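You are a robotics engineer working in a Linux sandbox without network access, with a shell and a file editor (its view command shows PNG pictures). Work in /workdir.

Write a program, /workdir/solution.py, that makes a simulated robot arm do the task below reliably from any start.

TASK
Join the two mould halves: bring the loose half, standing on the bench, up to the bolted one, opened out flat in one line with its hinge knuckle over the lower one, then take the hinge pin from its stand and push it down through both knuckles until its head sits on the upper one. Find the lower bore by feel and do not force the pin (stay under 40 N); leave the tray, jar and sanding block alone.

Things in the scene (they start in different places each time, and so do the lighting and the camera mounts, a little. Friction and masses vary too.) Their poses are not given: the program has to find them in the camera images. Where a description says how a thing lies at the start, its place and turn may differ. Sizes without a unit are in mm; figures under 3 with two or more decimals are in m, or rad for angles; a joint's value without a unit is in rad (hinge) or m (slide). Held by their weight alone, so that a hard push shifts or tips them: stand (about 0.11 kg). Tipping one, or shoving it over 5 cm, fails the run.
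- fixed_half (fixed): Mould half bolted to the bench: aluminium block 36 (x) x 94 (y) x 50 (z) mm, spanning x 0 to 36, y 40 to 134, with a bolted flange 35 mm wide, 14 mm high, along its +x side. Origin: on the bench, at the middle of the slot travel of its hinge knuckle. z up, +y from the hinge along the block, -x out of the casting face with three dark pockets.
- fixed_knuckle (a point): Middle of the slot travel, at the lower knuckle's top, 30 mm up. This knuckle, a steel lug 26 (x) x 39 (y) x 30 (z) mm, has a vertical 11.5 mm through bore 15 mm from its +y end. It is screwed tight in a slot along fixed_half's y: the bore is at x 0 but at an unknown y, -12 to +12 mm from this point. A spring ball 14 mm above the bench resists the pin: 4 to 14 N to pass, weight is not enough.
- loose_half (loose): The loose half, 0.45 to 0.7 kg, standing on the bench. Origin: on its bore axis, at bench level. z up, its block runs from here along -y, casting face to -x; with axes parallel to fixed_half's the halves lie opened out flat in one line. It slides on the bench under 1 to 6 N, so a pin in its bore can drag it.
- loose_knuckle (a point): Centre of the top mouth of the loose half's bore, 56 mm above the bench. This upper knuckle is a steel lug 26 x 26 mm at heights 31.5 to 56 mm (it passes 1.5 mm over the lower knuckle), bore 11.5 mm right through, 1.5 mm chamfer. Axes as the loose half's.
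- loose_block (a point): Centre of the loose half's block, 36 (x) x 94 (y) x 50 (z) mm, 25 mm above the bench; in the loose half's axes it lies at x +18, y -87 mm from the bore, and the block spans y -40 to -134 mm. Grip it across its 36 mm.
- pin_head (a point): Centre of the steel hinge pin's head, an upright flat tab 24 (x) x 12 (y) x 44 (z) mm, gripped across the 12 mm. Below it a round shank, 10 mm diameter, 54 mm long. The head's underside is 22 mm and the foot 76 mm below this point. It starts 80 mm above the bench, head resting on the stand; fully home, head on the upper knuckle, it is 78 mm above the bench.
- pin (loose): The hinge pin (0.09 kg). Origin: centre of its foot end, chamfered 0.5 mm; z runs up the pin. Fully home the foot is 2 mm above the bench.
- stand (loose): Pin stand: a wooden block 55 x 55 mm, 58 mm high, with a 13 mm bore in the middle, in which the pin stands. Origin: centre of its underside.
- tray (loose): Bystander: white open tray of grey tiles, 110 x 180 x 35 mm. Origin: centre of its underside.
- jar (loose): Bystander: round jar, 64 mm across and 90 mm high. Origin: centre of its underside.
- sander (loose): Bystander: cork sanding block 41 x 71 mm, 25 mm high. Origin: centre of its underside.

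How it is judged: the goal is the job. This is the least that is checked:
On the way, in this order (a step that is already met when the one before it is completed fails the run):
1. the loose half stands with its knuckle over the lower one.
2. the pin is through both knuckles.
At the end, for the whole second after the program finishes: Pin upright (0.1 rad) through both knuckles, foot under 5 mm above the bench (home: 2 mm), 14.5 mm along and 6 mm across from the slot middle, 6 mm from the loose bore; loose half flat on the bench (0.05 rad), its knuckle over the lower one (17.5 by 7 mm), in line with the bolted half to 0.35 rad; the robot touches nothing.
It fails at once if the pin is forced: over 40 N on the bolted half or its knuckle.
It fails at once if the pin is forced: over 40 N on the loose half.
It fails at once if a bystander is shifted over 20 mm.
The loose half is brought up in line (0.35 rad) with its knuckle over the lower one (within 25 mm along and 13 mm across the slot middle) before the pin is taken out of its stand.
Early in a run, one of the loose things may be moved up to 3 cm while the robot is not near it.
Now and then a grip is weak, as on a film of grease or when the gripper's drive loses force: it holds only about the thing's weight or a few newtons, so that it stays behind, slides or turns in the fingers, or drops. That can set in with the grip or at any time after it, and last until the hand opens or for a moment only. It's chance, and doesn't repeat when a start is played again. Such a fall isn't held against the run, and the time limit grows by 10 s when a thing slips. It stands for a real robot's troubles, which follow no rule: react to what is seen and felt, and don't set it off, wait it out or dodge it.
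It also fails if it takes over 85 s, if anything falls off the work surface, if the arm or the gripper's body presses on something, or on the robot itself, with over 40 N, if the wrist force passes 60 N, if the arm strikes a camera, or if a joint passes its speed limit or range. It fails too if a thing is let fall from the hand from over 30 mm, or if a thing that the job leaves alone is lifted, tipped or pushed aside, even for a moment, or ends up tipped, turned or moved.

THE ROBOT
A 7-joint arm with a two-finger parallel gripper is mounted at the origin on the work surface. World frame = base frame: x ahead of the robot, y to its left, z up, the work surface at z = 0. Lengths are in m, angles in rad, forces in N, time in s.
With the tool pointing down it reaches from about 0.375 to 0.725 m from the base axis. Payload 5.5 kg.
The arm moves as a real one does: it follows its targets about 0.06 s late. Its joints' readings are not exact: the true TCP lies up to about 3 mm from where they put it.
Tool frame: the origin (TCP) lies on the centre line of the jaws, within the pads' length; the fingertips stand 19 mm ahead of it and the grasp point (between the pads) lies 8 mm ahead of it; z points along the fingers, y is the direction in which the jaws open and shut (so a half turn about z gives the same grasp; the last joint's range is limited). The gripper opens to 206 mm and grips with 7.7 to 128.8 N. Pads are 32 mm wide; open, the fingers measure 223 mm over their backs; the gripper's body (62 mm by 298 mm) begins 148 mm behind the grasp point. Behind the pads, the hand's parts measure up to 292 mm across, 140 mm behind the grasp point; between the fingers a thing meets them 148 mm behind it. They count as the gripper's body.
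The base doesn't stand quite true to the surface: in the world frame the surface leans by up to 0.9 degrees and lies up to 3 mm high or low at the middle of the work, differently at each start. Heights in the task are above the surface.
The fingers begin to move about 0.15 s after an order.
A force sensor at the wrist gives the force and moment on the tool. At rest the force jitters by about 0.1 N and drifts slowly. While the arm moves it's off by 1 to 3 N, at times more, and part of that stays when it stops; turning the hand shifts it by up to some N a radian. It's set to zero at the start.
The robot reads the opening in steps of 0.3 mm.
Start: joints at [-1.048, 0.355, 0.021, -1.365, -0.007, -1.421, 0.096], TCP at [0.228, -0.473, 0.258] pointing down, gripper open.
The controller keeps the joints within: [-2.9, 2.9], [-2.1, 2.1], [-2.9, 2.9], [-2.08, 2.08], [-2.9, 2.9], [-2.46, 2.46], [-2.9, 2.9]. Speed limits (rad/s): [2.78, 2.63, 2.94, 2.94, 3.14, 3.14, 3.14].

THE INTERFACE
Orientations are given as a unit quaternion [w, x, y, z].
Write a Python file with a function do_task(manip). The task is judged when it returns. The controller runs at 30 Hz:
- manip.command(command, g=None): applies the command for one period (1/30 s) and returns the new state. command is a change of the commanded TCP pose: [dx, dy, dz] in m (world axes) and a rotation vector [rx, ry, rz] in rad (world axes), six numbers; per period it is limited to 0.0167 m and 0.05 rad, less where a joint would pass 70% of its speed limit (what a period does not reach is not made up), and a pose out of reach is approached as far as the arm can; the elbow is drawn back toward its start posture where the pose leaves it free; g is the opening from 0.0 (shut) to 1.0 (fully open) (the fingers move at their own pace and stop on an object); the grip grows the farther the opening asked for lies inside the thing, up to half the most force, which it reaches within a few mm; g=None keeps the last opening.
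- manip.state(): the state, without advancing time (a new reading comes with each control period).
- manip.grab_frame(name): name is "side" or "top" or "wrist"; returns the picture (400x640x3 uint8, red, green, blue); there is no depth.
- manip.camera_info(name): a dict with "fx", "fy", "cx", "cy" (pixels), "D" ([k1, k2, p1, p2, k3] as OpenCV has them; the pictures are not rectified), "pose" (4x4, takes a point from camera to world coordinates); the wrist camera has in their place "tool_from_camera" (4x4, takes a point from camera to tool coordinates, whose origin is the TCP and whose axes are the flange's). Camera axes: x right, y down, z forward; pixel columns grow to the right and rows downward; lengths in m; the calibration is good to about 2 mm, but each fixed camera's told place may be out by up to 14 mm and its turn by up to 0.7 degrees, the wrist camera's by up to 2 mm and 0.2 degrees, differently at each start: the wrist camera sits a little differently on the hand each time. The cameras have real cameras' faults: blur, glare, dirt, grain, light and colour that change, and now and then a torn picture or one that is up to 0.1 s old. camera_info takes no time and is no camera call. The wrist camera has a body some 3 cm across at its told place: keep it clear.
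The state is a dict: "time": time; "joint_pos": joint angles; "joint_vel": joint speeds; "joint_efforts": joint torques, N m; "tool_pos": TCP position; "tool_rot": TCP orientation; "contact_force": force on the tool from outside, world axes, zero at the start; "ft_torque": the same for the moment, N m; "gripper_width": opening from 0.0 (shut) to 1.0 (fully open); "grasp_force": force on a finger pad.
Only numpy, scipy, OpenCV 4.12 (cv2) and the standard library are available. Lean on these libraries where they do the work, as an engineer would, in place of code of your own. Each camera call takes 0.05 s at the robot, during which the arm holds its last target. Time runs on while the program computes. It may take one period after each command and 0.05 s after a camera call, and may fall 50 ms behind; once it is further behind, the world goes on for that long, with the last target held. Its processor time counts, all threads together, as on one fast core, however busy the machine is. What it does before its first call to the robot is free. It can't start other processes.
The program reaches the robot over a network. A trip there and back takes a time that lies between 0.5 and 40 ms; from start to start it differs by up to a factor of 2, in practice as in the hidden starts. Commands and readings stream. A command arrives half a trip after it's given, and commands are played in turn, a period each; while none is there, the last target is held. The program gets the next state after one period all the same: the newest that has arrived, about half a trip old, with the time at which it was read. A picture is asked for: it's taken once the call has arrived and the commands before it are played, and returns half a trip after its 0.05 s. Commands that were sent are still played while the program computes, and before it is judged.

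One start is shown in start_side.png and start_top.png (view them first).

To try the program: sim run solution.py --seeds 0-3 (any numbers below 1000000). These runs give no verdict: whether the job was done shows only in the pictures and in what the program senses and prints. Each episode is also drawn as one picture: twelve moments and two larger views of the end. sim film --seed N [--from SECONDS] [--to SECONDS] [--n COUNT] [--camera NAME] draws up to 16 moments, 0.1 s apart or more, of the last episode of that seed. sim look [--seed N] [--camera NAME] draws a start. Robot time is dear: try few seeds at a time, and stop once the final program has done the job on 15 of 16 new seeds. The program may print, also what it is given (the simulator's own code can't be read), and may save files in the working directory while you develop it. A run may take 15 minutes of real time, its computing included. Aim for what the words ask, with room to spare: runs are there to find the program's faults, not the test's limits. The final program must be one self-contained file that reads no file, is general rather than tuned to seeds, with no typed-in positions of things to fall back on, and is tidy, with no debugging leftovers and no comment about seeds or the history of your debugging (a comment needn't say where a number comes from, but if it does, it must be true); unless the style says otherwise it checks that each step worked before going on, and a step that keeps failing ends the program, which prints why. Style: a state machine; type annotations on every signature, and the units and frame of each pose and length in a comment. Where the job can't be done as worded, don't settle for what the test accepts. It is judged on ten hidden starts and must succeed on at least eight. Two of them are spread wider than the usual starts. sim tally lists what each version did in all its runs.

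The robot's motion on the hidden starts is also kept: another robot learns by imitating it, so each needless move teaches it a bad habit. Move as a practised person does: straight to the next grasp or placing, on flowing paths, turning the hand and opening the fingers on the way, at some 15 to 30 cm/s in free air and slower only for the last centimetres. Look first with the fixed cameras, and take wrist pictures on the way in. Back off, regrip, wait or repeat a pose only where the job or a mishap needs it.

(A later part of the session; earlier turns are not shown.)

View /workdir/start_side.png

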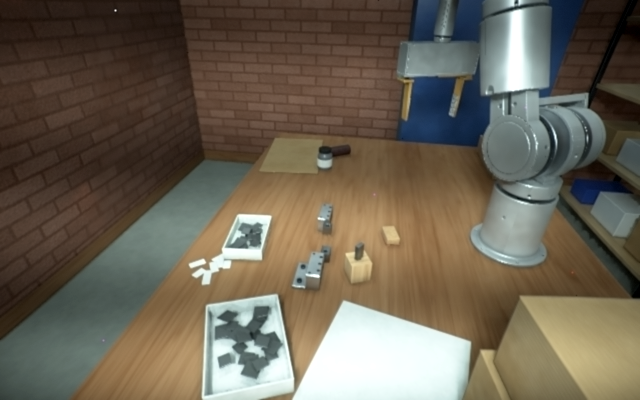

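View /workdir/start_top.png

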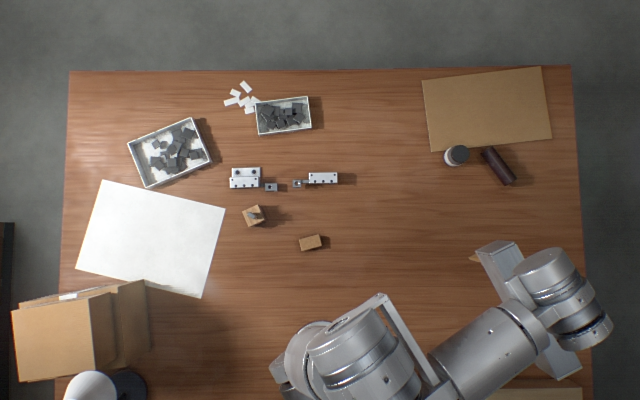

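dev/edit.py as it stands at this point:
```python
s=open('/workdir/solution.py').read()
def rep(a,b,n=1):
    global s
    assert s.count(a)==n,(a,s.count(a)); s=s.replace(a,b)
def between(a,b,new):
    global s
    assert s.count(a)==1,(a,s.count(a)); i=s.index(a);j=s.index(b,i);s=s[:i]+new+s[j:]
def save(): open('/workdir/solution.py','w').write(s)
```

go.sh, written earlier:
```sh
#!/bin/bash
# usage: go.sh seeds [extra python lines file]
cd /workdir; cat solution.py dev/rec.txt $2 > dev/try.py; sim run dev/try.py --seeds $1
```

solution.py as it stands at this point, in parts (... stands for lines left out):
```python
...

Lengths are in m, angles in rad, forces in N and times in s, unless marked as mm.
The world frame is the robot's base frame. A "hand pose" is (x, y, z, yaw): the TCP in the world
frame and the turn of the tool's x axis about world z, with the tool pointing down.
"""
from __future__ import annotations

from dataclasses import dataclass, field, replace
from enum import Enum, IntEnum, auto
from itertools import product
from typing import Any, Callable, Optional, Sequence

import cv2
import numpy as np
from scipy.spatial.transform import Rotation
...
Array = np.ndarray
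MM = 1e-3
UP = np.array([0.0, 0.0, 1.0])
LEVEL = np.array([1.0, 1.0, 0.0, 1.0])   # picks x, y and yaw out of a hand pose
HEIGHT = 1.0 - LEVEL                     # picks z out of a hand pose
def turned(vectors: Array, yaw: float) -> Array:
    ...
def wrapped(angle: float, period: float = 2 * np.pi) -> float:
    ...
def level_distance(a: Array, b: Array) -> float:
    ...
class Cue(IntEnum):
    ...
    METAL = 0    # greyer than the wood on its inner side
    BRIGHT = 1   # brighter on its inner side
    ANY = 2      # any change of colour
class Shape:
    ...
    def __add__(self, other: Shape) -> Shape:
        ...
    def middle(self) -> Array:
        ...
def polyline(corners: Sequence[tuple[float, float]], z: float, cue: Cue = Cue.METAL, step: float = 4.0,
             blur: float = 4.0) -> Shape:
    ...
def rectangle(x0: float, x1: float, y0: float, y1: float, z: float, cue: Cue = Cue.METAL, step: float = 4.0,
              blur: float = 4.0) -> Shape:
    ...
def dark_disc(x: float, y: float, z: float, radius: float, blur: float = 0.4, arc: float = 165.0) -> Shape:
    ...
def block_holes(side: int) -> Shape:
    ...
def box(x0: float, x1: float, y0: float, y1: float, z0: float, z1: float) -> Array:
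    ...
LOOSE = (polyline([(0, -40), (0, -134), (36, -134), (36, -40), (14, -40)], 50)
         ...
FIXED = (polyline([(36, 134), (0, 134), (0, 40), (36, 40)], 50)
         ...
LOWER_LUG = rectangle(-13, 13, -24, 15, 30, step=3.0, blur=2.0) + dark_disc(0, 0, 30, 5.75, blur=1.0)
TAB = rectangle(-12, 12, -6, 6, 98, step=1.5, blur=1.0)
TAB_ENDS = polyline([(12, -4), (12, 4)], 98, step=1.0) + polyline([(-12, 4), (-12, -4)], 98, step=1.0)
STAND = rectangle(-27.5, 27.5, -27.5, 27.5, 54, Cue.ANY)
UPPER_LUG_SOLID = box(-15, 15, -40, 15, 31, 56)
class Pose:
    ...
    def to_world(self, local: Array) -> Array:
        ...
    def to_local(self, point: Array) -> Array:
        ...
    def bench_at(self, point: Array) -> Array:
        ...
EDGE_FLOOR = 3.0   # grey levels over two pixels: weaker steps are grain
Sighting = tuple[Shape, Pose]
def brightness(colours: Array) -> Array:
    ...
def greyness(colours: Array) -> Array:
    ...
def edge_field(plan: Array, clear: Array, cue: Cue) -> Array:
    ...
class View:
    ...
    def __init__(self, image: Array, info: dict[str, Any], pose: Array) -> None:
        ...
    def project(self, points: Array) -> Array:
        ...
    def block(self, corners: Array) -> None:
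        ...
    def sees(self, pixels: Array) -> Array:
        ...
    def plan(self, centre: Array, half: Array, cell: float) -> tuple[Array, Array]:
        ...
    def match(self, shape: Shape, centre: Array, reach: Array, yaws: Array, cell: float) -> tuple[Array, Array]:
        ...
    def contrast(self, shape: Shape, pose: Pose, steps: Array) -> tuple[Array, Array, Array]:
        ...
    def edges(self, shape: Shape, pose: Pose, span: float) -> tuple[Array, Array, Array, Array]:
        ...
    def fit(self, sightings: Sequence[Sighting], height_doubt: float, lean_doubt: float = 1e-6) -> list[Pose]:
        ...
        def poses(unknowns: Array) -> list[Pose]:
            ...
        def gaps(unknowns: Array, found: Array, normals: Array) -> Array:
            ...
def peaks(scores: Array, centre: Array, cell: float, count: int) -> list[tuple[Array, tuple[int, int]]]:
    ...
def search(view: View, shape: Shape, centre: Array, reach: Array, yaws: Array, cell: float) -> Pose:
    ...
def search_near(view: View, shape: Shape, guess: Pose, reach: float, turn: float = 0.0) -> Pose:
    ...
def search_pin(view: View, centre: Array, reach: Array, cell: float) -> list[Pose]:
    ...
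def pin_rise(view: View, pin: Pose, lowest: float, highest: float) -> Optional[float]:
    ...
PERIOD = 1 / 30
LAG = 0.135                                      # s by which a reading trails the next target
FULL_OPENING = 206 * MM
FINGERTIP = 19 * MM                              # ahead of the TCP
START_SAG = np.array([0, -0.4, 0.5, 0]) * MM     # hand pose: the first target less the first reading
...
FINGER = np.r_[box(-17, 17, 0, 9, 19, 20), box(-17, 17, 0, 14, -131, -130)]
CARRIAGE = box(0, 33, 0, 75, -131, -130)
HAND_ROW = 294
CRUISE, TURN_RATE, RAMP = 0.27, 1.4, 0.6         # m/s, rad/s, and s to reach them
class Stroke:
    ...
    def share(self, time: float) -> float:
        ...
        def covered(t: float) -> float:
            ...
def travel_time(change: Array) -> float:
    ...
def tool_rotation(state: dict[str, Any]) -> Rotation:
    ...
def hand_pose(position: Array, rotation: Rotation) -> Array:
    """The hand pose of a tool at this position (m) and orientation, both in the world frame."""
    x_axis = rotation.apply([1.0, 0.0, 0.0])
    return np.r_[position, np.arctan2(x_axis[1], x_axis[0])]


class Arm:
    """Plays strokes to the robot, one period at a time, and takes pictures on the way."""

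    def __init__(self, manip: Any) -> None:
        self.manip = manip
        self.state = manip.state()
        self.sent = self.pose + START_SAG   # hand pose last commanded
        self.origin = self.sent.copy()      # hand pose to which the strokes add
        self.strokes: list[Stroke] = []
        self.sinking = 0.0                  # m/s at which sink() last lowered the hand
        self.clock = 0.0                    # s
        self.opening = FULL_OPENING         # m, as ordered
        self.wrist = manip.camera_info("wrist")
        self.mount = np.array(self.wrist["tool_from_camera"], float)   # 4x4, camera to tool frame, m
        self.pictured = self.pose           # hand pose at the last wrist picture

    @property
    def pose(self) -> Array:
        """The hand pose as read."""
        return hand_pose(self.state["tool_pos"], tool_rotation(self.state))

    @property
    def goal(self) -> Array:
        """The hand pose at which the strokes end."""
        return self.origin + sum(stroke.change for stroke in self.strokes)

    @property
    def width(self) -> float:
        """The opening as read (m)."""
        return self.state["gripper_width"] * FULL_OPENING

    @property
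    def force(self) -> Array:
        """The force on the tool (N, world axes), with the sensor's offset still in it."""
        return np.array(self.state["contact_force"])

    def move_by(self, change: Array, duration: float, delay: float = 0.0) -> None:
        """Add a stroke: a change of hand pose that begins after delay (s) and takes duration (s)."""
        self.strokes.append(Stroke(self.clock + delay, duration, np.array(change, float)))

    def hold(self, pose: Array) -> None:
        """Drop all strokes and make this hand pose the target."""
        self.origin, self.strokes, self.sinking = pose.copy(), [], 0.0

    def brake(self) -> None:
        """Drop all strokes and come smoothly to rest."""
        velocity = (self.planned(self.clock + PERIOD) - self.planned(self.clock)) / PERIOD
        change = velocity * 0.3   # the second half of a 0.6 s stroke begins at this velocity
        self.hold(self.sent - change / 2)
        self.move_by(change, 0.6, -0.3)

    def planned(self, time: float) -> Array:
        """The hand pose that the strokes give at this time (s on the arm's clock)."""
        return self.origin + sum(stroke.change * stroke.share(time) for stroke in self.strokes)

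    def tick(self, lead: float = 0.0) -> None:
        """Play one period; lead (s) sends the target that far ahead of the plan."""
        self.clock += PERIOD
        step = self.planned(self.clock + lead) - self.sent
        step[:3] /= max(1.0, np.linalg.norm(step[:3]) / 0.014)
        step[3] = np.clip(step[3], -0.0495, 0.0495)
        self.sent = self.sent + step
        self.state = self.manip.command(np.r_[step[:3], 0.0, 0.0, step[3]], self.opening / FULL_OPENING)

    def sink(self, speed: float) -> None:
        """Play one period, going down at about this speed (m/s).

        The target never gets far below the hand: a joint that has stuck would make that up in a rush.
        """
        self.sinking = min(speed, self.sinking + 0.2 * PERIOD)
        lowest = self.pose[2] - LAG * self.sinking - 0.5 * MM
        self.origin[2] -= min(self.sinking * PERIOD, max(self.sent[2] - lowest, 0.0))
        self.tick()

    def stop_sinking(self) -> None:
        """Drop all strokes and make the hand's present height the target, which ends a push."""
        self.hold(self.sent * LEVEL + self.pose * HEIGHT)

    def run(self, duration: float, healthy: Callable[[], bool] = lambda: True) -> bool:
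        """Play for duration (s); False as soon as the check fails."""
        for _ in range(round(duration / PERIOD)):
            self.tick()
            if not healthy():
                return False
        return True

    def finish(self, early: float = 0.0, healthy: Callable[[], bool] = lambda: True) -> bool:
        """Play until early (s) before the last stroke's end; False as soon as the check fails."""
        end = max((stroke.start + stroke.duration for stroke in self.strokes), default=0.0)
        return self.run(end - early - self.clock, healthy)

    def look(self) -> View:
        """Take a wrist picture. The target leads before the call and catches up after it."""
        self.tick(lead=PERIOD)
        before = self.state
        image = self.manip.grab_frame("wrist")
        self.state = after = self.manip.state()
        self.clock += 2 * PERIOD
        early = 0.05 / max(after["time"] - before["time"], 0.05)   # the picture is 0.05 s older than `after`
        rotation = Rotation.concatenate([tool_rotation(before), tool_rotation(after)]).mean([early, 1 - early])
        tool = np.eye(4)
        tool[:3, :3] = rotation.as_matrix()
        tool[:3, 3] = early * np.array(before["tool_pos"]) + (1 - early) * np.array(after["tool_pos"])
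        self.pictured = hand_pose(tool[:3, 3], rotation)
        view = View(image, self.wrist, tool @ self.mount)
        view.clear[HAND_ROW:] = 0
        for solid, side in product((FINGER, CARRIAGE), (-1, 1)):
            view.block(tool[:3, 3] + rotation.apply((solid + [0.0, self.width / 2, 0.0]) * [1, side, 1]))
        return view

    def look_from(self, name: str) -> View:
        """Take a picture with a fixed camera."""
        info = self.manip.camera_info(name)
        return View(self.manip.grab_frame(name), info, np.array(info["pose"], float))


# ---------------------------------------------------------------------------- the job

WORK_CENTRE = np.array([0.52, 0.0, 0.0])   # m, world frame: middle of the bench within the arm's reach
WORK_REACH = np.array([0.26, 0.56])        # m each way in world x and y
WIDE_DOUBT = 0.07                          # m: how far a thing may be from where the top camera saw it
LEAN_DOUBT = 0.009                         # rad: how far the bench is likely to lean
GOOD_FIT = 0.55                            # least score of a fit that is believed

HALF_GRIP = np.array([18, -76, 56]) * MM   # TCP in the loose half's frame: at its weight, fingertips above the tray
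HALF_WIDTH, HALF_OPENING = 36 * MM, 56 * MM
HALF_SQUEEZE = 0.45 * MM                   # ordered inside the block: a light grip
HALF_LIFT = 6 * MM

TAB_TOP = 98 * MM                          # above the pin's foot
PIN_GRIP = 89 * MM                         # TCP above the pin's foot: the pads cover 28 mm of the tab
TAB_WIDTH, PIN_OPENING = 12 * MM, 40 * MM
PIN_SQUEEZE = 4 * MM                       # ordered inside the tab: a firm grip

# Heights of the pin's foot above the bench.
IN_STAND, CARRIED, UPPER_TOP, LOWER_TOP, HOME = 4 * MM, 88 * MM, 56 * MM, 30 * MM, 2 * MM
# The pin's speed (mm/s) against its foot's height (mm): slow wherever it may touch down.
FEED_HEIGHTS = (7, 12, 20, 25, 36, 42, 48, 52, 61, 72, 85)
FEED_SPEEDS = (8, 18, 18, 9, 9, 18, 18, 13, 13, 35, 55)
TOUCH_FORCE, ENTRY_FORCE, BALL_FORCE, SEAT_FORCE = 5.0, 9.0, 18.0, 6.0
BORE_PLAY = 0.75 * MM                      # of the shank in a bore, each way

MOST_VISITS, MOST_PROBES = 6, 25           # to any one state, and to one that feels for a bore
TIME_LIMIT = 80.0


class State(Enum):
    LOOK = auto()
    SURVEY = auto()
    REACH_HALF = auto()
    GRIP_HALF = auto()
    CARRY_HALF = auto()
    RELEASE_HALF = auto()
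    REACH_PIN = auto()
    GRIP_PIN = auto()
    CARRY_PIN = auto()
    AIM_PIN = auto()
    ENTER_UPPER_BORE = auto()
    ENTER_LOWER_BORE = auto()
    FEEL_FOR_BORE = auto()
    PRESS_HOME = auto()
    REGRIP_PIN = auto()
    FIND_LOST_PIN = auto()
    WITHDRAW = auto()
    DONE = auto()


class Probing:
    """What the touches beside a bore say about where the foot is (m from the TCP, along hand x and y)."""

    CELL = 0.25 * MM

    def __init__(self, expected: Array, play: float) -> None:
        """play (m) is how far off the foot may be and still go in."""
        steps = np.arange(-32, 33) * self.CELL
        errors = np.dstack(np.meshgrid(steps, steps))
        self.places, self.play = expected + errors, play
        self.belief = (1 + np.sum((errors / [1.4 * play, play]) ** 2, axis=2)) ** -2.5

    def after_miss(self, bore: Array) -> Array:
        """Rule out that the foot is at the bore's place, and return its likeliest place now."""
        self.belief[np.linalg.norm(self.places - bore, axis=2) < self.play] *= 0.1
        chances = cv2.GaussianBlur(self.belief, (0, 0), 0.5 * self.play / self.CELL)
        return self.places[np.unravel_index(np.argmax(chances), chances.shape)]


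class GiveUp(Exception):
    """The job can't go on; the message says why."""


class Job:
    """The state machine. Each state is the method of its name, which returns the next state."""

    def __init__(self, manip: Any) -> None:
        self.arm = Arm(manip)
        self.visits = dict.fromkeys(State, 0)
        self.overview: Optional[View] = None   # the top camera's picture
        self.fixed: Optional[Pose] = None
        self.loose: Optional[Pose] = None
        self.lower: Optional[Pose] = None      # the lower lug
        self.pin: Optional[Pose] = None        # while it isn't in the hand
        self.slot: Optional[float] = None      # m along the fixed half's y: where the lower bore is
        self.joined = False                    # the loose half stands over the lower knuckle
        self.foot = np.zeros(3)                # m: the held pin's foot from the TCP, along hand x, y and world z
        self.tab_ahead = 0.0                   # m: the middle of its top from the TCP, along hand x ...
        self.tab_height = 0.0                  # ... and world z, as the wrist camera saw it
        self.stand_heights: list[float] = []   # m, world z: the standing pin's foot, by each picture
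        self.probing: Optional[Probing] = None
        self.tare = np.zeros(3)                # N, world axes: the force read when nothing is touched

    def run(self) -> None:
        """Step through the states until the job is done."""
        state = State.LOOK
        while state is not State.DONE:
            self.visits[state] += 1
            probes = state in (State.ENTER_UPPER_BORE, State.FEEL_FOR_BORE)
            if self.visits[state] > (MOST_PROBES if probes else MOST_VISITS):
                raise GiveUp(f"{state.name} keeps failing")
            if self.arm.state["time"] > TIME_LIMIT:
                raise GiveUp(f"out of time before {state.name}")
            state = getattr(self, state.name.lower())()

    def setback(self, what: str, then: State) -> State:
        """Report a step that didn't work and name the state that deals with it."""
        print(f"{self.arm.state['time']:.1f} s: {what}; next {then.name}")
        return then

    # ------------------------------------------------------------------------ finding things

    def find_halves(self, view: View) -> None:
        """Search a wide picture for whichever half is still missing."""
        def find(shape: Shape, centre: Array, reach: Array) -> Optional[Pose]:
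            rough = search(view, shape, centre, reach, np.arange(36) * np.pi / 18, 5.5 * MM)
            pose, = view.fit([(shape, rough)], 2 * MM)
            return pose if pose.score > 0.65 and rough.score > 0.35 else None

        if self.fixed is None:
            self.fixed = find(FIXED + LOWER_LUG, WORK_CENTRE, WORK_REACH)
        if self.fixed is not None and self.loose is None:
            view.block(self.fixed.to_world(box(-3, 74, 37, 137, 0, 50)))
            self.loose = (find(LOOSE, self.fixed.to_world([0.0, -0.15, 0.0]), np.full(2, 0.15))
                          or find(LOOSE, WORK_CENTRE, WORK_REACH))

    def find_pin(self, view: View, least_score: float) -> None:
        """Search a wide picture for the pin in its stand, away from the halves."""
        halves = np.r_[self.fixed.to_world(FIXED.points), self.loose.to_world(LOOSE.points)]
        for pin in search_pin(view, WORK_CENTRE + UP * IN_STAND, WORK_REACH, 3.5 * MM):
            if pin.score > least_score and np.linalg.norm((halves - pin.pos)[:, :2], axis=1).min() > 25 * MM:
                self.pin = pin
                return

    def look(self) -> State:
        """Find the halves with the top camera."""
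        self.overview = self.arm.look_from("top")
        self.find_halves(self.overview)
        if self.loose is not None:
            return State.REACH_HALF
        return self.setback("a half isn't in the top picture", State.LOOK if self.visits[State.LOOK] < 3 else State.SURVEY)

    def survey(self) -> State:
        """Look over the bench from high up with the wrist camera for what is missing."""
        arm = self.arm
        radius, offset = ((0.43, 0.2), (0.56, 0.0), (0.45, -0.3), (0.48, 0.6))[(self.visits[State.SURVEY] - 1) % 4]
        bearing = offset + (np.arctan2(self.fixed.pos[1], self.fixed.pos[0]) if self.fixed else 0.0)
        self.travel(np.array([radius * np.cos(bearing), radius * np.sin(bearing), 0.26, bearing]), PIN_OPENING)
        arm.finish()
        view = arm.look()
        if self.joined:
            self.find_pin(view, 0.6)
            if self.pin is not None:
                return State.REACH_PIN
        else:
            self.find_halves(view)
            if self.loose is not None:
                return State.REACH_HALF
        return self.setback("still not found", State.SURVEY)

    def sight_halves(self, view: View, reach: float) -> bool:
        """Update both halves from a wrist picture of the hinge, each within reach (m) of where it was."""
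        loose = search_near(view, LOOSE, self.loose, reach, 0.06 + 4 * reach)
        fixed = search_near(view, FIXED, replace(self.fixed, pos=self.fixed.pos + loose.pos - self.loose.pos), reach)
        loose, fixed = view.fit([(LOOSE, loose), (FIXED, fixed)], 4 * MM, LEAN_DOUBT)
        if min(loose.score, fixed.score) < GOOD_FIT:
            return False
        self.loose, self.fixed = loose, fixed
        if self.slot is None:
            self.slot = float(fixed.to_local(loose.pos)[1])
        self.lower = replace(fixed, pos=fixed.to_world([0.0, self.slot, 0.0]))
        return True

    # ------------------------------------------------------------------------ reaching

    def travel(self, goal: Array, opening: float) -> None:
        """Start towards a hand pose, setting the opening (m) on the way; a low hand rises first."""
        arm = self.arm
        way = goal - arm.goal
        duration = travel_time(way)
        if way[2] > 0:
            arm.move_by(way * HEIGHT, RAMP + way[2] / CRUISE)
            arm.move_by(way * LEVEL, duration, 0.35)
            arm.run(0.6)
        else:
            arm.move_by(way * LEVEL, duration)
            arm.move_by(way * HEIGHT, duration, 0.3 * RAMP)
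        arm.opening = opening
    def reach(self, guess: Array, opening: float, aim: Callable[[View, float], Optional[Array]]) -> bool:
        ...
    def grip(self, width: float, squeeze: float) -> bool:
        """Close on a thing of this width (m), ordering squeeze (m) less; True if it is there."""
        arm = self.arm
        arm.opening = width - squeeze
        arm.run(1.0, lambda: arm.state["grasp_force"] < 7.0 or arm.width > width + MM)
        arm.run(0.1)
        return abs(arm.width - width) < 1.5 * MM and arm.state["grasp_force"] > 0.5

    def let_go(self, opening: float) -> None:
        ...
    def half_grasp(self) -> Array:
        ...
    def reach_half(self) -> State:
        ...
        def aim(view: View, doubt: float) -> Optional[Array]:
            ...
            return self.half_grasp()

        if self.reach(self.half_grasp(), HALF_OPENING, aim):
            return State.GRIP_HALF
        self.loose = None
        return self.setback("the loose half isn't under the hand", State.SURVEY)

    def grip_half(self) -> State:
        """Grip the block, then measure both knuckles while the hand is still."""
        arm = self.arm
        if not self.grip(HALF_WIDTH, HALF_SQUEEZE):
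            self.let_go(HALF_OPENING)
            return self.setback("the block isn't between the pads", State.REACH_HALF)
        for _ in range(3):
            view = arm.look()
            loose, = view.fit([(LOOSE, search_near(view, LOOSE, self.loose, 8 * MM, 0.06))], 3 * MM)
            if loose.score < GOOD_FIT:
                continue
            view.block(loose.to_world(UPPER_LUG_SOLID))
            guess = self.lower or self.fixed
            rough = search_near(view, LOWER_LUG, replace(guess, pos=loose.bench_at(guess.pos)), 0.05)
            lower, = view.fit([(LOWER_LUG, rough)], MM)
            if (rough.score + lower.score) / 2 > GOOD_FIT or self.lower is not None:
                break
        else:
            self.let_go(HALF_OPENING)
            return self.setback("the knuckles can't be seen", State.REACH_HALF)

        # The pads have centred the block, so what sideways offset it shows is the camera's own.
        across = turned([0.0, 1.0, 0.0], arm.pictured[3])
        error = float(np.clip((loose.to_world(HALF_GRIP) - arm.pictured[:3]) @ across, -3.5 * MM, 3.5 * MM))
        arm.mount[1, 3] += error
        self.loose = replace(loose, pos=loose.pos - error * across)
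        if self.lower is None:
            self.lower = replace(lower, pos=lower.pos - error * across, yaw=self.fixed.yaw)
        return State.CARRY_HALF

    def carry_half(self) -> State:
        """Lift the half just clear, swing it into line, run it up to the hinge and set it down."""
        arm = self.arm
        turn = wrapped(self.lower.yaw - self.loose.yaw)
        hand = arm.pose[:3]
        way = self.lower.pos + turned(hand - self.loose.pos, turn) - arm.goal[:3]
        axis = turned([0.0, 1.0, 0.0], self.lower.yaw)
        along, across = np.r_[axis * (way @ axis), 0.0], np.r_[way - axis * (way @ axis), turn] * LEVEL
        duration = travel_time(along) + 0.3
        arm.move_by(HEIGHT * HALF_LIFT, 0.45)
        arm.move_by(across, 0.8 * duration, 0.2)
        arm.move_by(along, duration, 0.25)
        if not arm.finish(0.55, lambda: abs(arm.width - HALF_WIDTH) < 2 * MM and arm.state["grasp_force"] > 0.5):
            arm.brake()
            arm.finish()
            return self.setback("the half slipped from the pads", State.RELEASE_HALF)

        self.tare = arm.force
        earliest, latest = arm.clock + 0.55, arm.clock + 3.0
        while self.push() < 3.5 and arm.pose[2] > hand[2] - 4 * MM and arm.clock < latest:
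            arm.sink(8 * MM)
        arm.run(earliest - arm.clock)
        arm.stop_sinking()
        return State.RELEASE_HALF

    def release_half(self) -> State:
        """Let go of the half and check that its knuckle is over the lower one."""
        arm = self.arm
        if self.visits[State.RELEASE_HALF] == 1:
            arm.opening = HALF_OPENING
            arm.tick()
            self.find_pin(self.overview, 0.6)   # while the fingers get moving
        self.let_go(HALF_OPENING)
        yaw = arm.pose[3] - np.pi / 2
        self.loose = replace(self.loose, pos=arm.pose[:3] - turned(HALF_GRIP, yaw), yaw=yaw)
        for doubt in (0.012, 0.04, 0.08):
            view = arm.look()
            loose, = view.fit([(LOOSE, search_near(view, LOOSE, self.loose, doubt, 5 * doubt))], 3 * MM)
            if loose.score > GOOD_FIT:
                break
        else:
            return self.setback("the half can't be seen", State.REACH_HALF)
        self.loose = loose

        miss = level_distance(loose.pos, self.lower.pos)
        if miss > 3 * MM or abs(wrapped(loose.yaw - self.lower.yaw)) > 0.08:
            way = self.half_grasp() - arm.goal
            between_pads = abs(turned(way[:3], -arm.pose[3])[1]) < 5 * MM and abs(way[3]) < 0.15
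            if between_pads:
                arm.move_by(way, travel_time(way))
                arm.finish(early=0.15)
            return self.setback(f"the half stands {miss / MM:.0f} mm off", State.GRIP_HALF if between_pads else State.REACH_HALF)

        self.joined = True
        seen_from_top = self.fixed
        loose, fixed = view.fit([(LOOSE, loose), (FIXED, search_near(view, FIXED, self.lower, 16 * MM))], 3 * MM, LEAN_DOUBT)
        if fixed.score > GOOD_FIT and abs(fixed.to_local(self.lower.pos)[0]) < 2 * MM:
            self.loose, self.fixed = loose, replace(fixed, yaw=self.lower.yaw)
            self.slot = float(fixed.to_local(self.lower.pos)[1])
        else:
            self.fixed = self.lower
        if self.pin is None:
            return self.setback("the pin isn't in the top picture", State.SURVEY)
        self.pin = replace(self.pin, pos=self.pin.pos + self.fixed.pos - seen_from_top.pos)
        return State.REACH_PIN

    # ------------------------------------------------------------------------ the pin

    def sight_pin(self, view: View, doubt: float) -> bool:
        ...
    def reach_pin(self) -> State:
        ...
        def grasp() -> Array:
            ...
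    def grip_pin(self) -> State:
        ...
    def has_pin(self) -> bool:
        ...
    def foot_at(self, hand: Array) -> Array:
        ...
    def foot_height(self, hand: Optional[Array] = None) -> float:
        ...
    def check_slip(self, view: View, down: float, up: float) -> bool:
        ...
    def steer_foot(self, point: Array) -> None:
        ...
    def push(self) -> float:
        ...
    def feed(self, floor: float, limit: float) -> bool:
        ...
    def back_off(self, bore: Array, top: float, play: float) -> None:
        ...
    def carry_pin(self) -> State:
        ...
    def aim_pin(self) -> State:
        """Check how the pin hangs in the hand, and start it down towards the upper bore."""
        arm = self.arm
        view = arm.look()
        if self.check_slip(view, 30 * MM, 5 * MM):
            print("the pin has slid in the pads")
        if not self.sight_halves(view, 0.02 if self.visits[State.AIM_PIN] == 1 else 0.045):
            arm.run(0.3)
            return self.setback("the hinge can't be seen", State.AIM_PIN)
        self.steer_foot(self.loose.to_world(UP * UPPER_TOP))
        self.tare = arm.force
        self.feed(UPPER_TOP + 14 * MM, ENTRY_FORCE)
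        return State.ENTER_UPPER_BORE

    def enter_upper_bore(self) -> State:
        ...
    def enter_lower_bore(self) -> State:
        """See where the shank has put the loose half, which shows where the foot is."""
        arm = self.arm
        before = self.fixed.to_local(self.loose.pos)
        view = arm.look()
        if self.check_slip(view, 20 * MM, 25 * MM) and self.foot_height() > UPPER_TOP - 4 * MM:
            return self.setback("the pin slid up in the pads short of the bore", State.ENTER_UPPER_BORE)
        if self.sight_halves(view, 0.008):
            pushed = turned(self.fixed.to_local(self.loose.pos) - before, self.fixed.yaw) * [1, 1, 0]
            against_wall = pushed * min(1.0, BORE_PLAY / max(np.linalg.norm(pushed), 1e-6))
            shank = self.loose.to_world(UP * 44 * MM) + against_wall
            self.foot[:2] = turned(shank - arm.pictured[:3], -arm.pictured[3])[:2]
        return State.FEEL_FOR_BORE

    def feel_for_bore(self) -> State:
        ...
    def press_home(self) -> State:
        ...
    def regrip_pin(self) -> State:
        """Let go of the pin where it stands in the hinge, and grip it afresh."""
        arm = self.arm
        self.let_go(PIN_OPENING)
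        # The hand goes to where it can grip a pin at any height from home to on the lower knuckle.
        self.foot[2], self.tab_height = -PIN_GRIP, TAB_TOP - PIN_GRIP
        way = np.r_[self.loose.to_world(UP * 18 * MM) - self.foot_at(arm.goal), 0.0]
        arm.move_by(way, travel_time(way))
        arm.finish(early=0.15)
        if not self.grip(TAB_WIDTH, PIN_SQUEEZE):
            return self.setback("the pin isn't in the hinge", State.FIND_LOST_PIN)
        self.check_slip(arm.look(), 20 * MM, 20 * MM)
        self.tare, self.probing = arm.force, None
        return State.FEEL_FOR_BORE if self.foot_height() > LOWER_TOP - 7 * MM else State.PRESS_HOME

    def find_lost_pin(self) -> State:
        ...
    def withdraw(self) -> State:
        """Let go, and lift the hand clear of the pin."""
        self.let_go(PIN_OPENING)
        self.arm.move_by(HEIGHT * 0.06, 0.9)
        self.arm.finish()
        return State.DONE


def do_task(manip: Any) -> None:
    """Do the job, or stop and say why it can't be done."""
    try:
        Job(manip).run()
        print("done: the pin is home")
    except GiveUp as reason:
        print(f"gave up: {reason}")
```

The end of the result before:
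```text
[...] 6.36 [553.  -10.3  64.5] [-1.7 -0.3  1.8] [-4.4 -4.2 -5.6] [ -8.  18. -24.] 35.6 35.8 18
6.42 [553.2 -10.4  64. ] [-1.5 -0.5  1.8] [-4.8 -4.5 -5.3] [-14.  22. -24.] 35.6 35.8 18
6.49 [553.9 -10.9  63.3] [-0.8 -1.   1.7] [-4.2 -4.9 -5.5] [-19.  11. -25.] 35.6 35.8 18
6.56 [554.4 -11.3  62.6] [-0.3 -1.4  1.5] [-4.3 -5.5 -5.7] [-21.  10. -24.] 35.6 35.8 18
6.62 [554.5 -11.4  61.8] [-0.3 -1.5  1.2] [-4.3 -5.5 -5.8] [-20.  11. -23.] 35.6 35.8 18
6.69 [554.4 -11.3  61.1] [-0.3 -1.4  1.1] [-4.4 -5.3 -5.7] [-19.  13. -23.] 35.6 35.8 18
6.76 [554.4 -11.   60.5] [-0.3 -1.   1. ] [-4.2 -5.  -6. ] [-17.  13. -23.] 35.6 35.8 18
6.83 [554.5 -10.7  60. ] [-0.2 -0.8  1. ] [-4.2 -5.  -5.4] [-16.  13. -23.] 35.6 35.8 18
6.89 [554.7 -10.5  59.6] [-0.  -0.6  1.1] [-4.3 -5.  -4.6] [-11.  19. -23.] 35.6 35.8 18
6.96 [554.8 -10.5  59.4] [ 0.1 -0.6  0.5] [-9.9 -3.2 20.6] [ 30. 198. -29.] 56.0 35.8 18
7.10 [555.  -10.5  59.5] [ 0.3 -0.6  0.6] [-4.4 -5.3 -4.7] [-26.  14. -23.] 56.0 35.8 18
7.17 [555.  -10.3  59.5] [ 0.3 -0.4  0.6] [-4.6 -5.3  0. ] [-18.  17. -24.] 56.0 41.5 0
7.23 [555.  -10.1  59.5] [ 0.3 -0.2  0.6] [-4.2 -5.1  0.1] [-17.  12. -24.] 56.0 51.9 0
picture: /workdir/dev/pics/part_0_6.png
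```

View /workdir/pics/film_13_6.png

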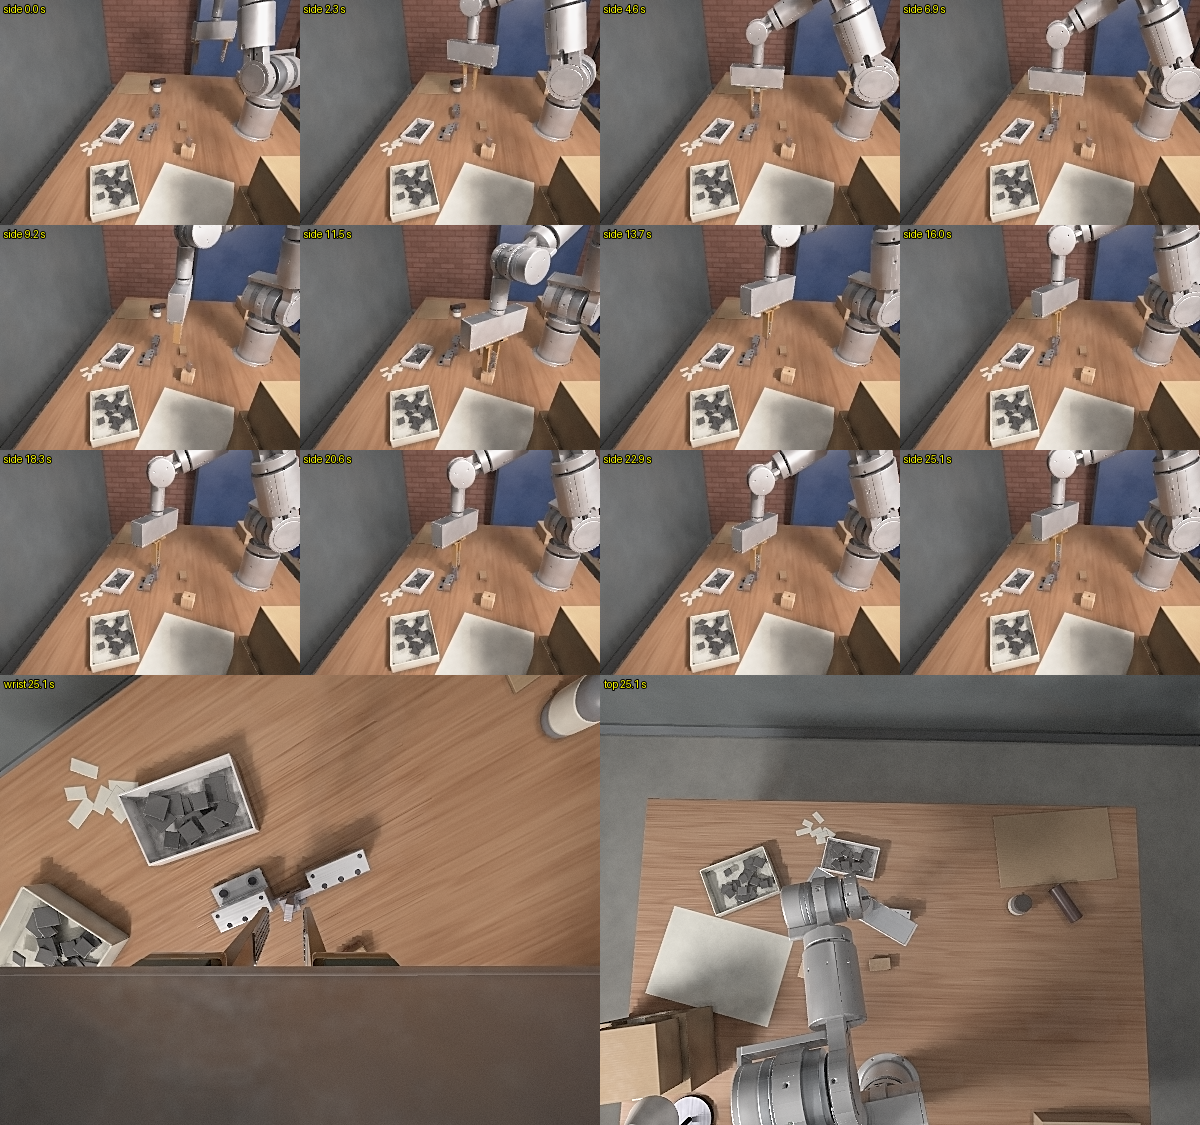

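```bash
cd /workdir/dev; python3 - <<'E'
from edit import *
# --- arm: force history, resync, creep
rep("from dataclasses import","from collections import deque\nfrom dataclasses import")
rep('''        self.pictured = self.pose           # hand pose at the last wrist picture
''','''        self.pictured = self.pose           # hand pose at the last wrist picture
        self.forces = deque([self.force], maxlen=4)   # N, world axes: the latest readings
        self.targets = deque([self.sent], maxlen=4)   # the latest hand poses commanded
        self.offsets: deque[Array] = deque(maxlen=24)   # hand pose read less commanded, while moving slowly
''')
rep('''    def move_by(self, change''','''    @property
    def steady_force(self) -> Array:
        """The same, averaged over the last few periods."""
        return np.mean(self.forces, axis=0)

    def move_by(self, change''')
rep('''self.opening / FULL_OPENING)

''','''self.opening / FULL_OPENING)
        self.forces.append(self.force)
        self.make_up_lost_motion()

    def make_up_lost_motion(self) -> None:
        """The controller drops what is beyond its speed or reach: count that as not yet commanded."""
        self.targets.append(self.sent)
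        if np.linalg.norm(self.sent - self.targets[0]) < 4 * MM:
            self.offsets.append(self.pose - self.targets[0])
        if len(self.offsets) == self.offsets.maxlen:
            offset = np.median(self.offsets, axis=0)
            if np.linalg.norm(offset[:3]) > 2.5 * MM or abs(offset[3]) > 0.02:
                self.sent = self.sent + offset
                self.targets.clear()
                self.offsets.clear()

''')
rep("np.linalg.norm(step[:3]) / 0.014)","np.linalg.norm(step[:3]) / 0.013)")
rep("self.origin[2] -= min(self.sinking * PERIOD, max(self.sent[2] - lowest, 0.0))","self.origin[2] -= np.clip(self.sent[2] - lowest, 0.15 * self.sinking * PERIOD, self.sinking * PERIOD)")
rep("self.tare = arm.force\n","self.tare = arm.steady_force\n",3)
rep("self.tare, self.probing = arm.force, None","self.tare, self.probing = arm.steady_force, None")
# --- halves at pin time
between("    def sight_halves(","    # ------------------------------------------------------------------------ reaching",'''    def sight_halves(self, view: View, reach: float) -> bool:
        """Update the joined halves from a wrist picture, each within reach (m) of where it was.

        If glare hides one half it is moved along with the other. True if both were seen.
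        """
        rough = [(LOOSE, search_near(view, LOOSE, self.loose, reach, 0.06 + 4 * reach)),
                 (FIXED, search_near(view, FIXED, self.fixed, reach))]
        loose, fixed = view.fit(rough, 4 * MM, LEAN_DOUBT)
        both = min(loose.score, fixed.score) > GOOD_FIT
        if not both:
            better = int(fixed.score > loose.score)
            seen, = view.fit([rough[better]], 3 * MM)
            if seen.score < GOOD_FIT:
                return False
            shift = seen.pos - (self.loose, self.fixed)[better].pos
            loose, fixed = (replace(half, pos=half.pos + shift) for half in (self.loose, self.fixed))
        elif self.slot is None:
            self.slot = float(fixed.to_local(loose.pos)[1])
        self.loose, self.fixed = loose, fixed
        self.lower = replace(fixed, pos=fixed.to_world([0.0, self.slot or 0.0, 0.0]))
        return both

''')
rep('''        if not self.sight_halves(view, 0.02 if self.visits[State.AIM_PIN] == 1 else 0.045):
            arm.run(0.3)
            return self.setback("the hinge can't be seen", State.AIM_PIN)
''','''        before = self.loose, self.fixed, self.lower
        if not self.sight_halves(view, 0.02 if self.visits[State.AIM_PIN] == 1 else 0.045) and self.visits[State.AIM_PIN] < 3:
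            self.loose, self.fixed, self.lower = before
            arm.run(0.15)
            return self.setback("the halves aren't both seen", State.AIM_PIN)
''')
# --- grip / sight / carry
rep('''        arm.run(0.1)
        return abs(arm.width''','''        return abs(arm.width''')
between("    def grip_half(self)","    def release_half(",'''    def grip_half(self) -> State:
        """Grip the block lightly."""
        arm = self.arm
        self.tare = arm.steady_force
        if not self.grip(HALF_WIDTH, HALF_SQUEEZE):
            self.let_go(HALF_OPENING)
            return self.setback("the block isn't between the pads", State.REACH_HALF)
        arm.run(0.1)
        self.standing = self.loose
        self.grip_height = float(arm.pose[2])
        return State.SIGHT_KNUCKLES

    def sight_knuckles(self) -> State:
        """Measure the held half and the lower knuckle while the hand is still."""
        arm = self.arm
        view = arm.look()
        loose, = view.fit([(LOOSE, search_near(view, LOOSE, self.half_in_hand(), 12 * MM, 0.06))], 3 * MM)
        if loose.score < GOOD_FIT:
            return self.setback("the held half isn't seen", State.SIGHT_KNUCKLES)
        # The pads have centred the block, so any sideways offset that it shows is the camera's own.
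        across = turned([0.0, 1.0, 0.0], arm.pictured[3])
        error = float(np.clip((loose.to_world(HALF_GRIP) - arm.pictured[:3]) @ across, -3.5 * MM, 3.5 * MM))
        arm.mount[1, 3] += error
        view.centre = view.centre - error * across
        self.loose = replace(loose, pos=loose.pos - error * across)
        if self.lower is not None:
            return State.CARRY_HALF

        view.block(self.loose.to_world(UPPER_LUG_SOLID))
        bench = self.loose.pos[2] - (arm.pictured[2] - self.grip_height)
        rough = search_near(view, LOWER_LUG, replace(self.fixed, pos=np.r_[self.fixed.pos[:2], bench]), 0.045)
        lower, = view.fit([(LOWER_LUG, rough)], MM)
        if (rough.score + lower.score) / 2 > GOOD_FIT and view.sees(view.project(lower.to_world(LOWER_LUG.points))).mean() > 0.7:
            self.lower = replace(lower, yaw=self.fixed.yaw)
            return State.CARRY_HALF
        if level_distance(self.loose.pos, self.fixed.pos) > STAND_OFF + 10 * MM:
            return State.DRAW_NEARER
        return self.setback("the lower knuckle isn't seen", State.SIGHT_KNUCKLES)

    def half_in_hand(self) -> Pose:
        """Where the loose half is if it sits in the pads as it should."""
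        yaw = self.arm.pose[3] - np.pi / 2
        return Pose(self.arm.pose[:3] - turned(HALF_GRIP, yaw), yaw)

    def has_half(self) -> bool:
        """Whether the block is between the pads and, once it is lifted, they bear its weight."""
        arm = self.arm
        lifted = arm.pose[2] > self.grip_height + 4 * MM
        return arm.state["grasp_force"] > 0.5 and not (lifted and (arm.steady_force - self.tare)[2] > -1.8)

    def swing_half(self, goal: Pose, early: float) -> bool:
        """Lift the half just clear, swing it into line and run it along to the goal.

        Returns early (s) before it gets there, or False, braking, as soon as it slips.
        """
        arm = self.arm
        turn = wrapped(goal.yaw - self.loose.yaw)
        way = goal.pos + turned(arm.pictured[:3] - self.loose.pos, turn) - arm.goal[:3]
        axis = turned([0.0, 1.0, 0.0], goal.yaw)
        along, across = np.r_[axis * (way @ axis), 0.0], np.r_[way - axis * (way @ axis), turn] * LEVEL
        duration = max(travel_time(along), travel_time(across)) + 0.3
        arm.move_by(HEIGHT * (self.grip_height + HALF_LIFT - arm.goal[2]), 0.45)
        arm.move_by(across, 0.8 * duration, 0.2)
        arm.move_by(along, duration, 0.25)
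        if arm.finish(early, self.has_half):
            return True
        arm.brake()
        return False

    def draw_nearer(self) -> State:
        """Carry the half part of the way, until the lower knuckle is in the wrist camera's view."""
        if self.swing_half(replace(self.fixed, pos=self.fixed.to_world([0.0, -STAND_OFF, 0.0])), -0.2):
            return State.SIGHT_KNUCKLES
        return self.setback("the half slipped in the pads", State.SET_DOWN_HALF)

    def carry_half(self) -> State:
        """Carry the half until its bore is over the lower one."""
        if self.swing_half(self.lower, 0.55):
            return State.SET_DOWN_HALF
        return self.setback("the half slipped in the pads", State.SET_DOWN_HALF)

    def set_down_half(self) -> State:
        """Lower the half, while the carry runs out, until the bench takes its weight."""
        arm = self.arm
        self.tare = arm.steady_force
        while self.push() < 3.5 and arm.pose[2] > self.grip_height - 3.5 * MM and arm.state["time"] < TIME_LIMIT:
            arm.sink(8 * MM)
        arm.origin[2] += arm.pose[2] - arm.sent[2]
        arm.finish()
        arm.stop_sinking()
        return State.RELEASE_HALF

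''')
rep("        self.standing = self.loose\n","")
rep('''        yaw = arm.pose[3] - np.pi / 2
        self.loose = replace(self.loose, pos=arm.pose[:3] - turned(HALF_GRIP, yaw), yaw=yaw)
''','''        self.loose = self.half_in_hand()
''')
between("        miss = level_distance(loose.pos, self.lower.pos)","            way = self.half_grasp()",'''        goal = self.lower or self.fixed
        miss = level_distance(loose.pos, goal.pos)
        if miss > 3 * MM or abs(wrapped(loose.yaw - goal.yaw)) > 0.08:
''')
rep("    CARRY_HALF = auto()\n","    SIGHT_KNUCKLES = auto()\n    DRAW_NEARER = auto()\n    CARRY_HALF = auto()\n    SET_DOWN_HALF = auto()\n")
rep("HALF_LIFT = 6 * MM\n","HALF_LIFT = 6 * MM\nSTAND_OFF = 65 * MM                        # between the bores: the lower one is in view and uncovered\n")
rep("        self.foot = np.zeros(3) ","        self.grip_height = 0.0                 # m, world z: the TCP when it gripped the standing half\n        self.foot = np.zeros(3) ")
between("            pushed = turned(","            self.foot[:2] = turned(shank",'''            bore = self.loose.to_world(UP * 44 * MM)
            pushed = turned(self.fixed.to_local(self.loose.pos) - before, self.fixed.yaw) * [1, 1, 0]
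            # A shank that has pushed the half lies against that side of the bore.
            aside = 1.5 * pushed if np.linalg.norm(pushed) > 0.4 * MM else 0.5 * (self.foot_at(arm.pictured) - bore) * [1, 1, 0]
            shank = bore + aside * min(1.0, BORE_PLAY / max(np.linalg.norm(aside), 1e-6))
''')
rep("FEED_HEIGHTS = (7, 12, 20, 25, 36, 42, 48, 52, 61, 72, 85)\nFEED_SPEEDS = (8, 18, 18, 9, 9, 18, 18, 13, 13, 35, 55)","FEED_HEIGHTS = (6, 12, 21, 26, 35, 42, 48, 52, 60, 70, 82)\nFEED_SPEEDS = (9, 24, 24, 10, 10, 22, 22, 15, 15, 38, 65)")
between("def do_task(","    except GiveUp",'''def do_task(manip: Any) -> None:
    """Do the job, or stop and say why it can't be done."""
    job = Job(manip)
    try:
        job.run()
        print("done: the pin is home")
''')
rep('''        print(f"gave up: {reason}")
''','''        job.arm.brake()
        job.arm.run(0.5)
        print(f"gave up: {reason}")
''')
save()
E
sed -i "s/if n=='grip_half': x=/if n=='sight_knuckles': x=/; s/x='placed %s slot %s'%((self.loose.pos-self.lower.pos)/x='placed %s slot %s'%((self.loose.pos-(self.lower or self.fixed).pos)/" rec.txt
cat > inj_a.txt <<'E'
# fault injection: lug hidden at first, half's grip fails early in the carry, pin stays in the stand, pin aim off
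TAG='a'
_cmd=_Rec.command; _J={}
def _c(s,c,g=None):
    j=_J.get('job'); t=s.m.state()['time']
    if j and j.visits[State.CARRY_HALF]==1 and j.visits[State.RELEASE_HALF]==0:
        _J.setdefault('t1',t)
        if t>_J['t1']+.5: g=35.97e-3/FULL_OPENING
    if j and j.visits[State.CARRY_PIN]==1 and j.visits[State.FIND_LOST_PIN]==0:
        _J.setdefault('z',s.m.state()['tool_pos'][2])
        if s.m.state()['tool_pos'][2]<_J['z']+.02: g=13e-3/FULL_OPENING
    return _cmd(s,c,g)
_Rec.command=_c
_i=Job.__init__
def _ii(self,m): _i(self,m); _J['job']=self
Job.__init__=_ii
_l=Arm.look
def _ll(self):
    v=_l(self)
    if _J['job'].visits[State.SIGHT_KNUCKLES]==1 and not _J['job'].visits[State.DRAW_NEARER]: v.clear[:45]=0
    return v
Arm.look=_ll
_cp=Job.carry_pin
def _cpp(self):
    self.foot[0]+=.004; return _cp(self)
Job.carry_pin=_cpp
E
cd ..; dev/go.sh 7 dev/inj_a.txt
```

```text
seed 7: ran (29.91 s, 0.5 s of it while the program computed)
  peaks (forces smoothed over 0.04 s; joint_speed as a share of its limit): {'wrist_N': 33.51, 'joint_speed': 0.4}
  printed:
       pic0 ? [612.6  17.9  -0.2] -0.155 r0.69 s0.93 [-0. -0.]
       pic0 L [611.8 -83.3  -0.5] -0.008 r0.64 s0.97 [-0.  0.]
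    0.0 look dFz 0..0 
       pic1 L [604.8 -81.1   0.8] -0.003 r0.82 s0.85 [-0. -0.]
       pic2 L [603.9 -82.8  -0.8] -0.009 r0.89 s0.91 [-0.  0.]
    0.0 reach_half dFz -2..2 
    4.3 grip_half dFz -5..1 
       pic3 L [603.5 -82.9  -1.3] -0.007 r0.64 s0.81 [ 0. -0.]
       pic3 lug [607.4 -19.7  -1.3] -0.151 r0.26 s0.06 [ 0. -0.]
    4.8 sight_knuckles dFz 0..6 grip 18 mounty 0.2
    4.9 draw_nearer dFz -13..0 
       pic4 L [601.7 -46.9   5.3] -0.158 r0.60 s0.78 [ 0. -0.]
       pic4 lug [603.8  14.8  -1.3] -0.164 r0.88 s0.73 [0. 0.]
    6.4 sight_knuckles dFz 0..0 grip 18 mounty 0.2
    6.5 carry_half dFz -0..1 
    7.3 set_down_half dFz 0..13 
       pic5 L [603.8  14.8   0.5] -0.153 r0.69 s0.81 [ 0. -0.]
       pic5 L [604.   15.4   1.9] -0.153 r0.81 s0.77 | F [605.4  18.3   1.9] -0.152 r0.39 s0.78 [1.3 8. ]
    8.3 release_half dFz -12..0 placed [0.1 0.6 3.1] slot -3.7
       pic6 tab [376.3 275.7   7.6] 0.634 r0.86 s0.88 [ 0. -0.]
       pic6 stand [376.7 275.3   8.6] 0.045 r0.72 s1.00 [0. 0.]
       pic7 tab [377.9 275.7   8.1] 0.640 r0.65 s0.79 [0. 0.]
       pic7 stand [377.1 276.5   7.7] 0.049 r0.53 s0.98 [ 0. -0.]
    8.7 reach_pin dFz -3..3 
       pic8 tab [377.2 274.9   7.7] 0.581 r0.50 s0.79 [0. 0.]
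       pic8 stand [377.2 276.8   8.3] 0.048 r0.37 s0.89 [ 0. -0.]
    12.5 grip_pin dFz -0..1 foot [  0.2   0.  -88.4] h 9.3
    13.8 s: the pin slipped from the pads; next FIND_LOST_PIN
    13.0 carry_pin dFz -1..1 
    13.8 find_lost_pin dFz -1..0 
       pic9 tab [376.7 275.2   7.6] 0.641 r0.83 s0.92 [0. 0.]
       pic9 stand [377.5 276.6   8.2] 0.044 r0.64 s1.00 [ 0. -0.]
       pic10 tab [378.1 275.3   8.2] 0.648 r0.71 s0.92 [0. 0.]
       pic10 stand [377.5 276.3   7.3] 0.051 r0.59 s0.98 [ 0. -0.]
    14.1 reach_pin dFz -2..1 
       pic11 tab [377.2 274.2   8. ] 0.548 r0.46 s0.67 [0. 0.]
       pic11 stand [377.3 276.7   8.2] 0.047 r0.34 s0.89 [ 0. -0.]
    16.4 grip_pin dFz -0..1 foot [ -0.5   0.  -88.4] h 9.5
    16.9 carry_pin dFz -2..2 
       rise -3.0
       pic12 L [604.1  14.2   0.3] -0.156 r0.80 s0.89 | F [605.2  17.5   0.4] -0.157 r0.88 s0.89 [0.9 3.8]
    19.4 aim_pin dFz -0..1 foot [  3.5   0.  -88.4] h 69.2
       rise -3.0
       pic13 L [604.   14.4  -0.6] -0.153 r0.78 s0.87 | F [605.6  17.7  -0.6] -0.149 r0.87 s0.88 [2.1 0.3]
    21.6 s: the pin met the upper knuckle; next ENTER_UPPER_BORE
    20.1 enter_upper_bore dFz -1..36 foot [  0.6   0.  -91.1] h 59.1
       rise -3.0
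       pic14 L [604.8  14.5   0.8] -0.170 r0.76 s0.91 | F [605.5  17.9   0.8] -0.149 r0.85 s0.85 [0.8 1.2]
    21.6 enter_upper_bore dFz -1..1 foot [  0.6   0.  -91.1] h 46.5
       rise -3.0
       pic15 L [604.4  14.5   0.6] -0.169 r0.69 s0.85 | F [605.4  18.    0.6] -0.148 r0.79 s0.87 [1.2 2.6]
    23.7 enter_lower_bore dFz -0..0 foot [  0.3   0.1 -91.1] h 44.5
    23.8 feel_for_bore dFz -1..1 foot [  0.3   0.1 -91.1] h 22.6
       rise -3.0
    25.8 press_home dFz -0..9 foot [  0.3   0.1 -91.1] h 0.4
    27.5 withdraw dFz -11..0 
    done: the pin is home
    KEY abc356a
seed 7 drawn, picture: /workdir/pics/film_14_7.png
1 run
```

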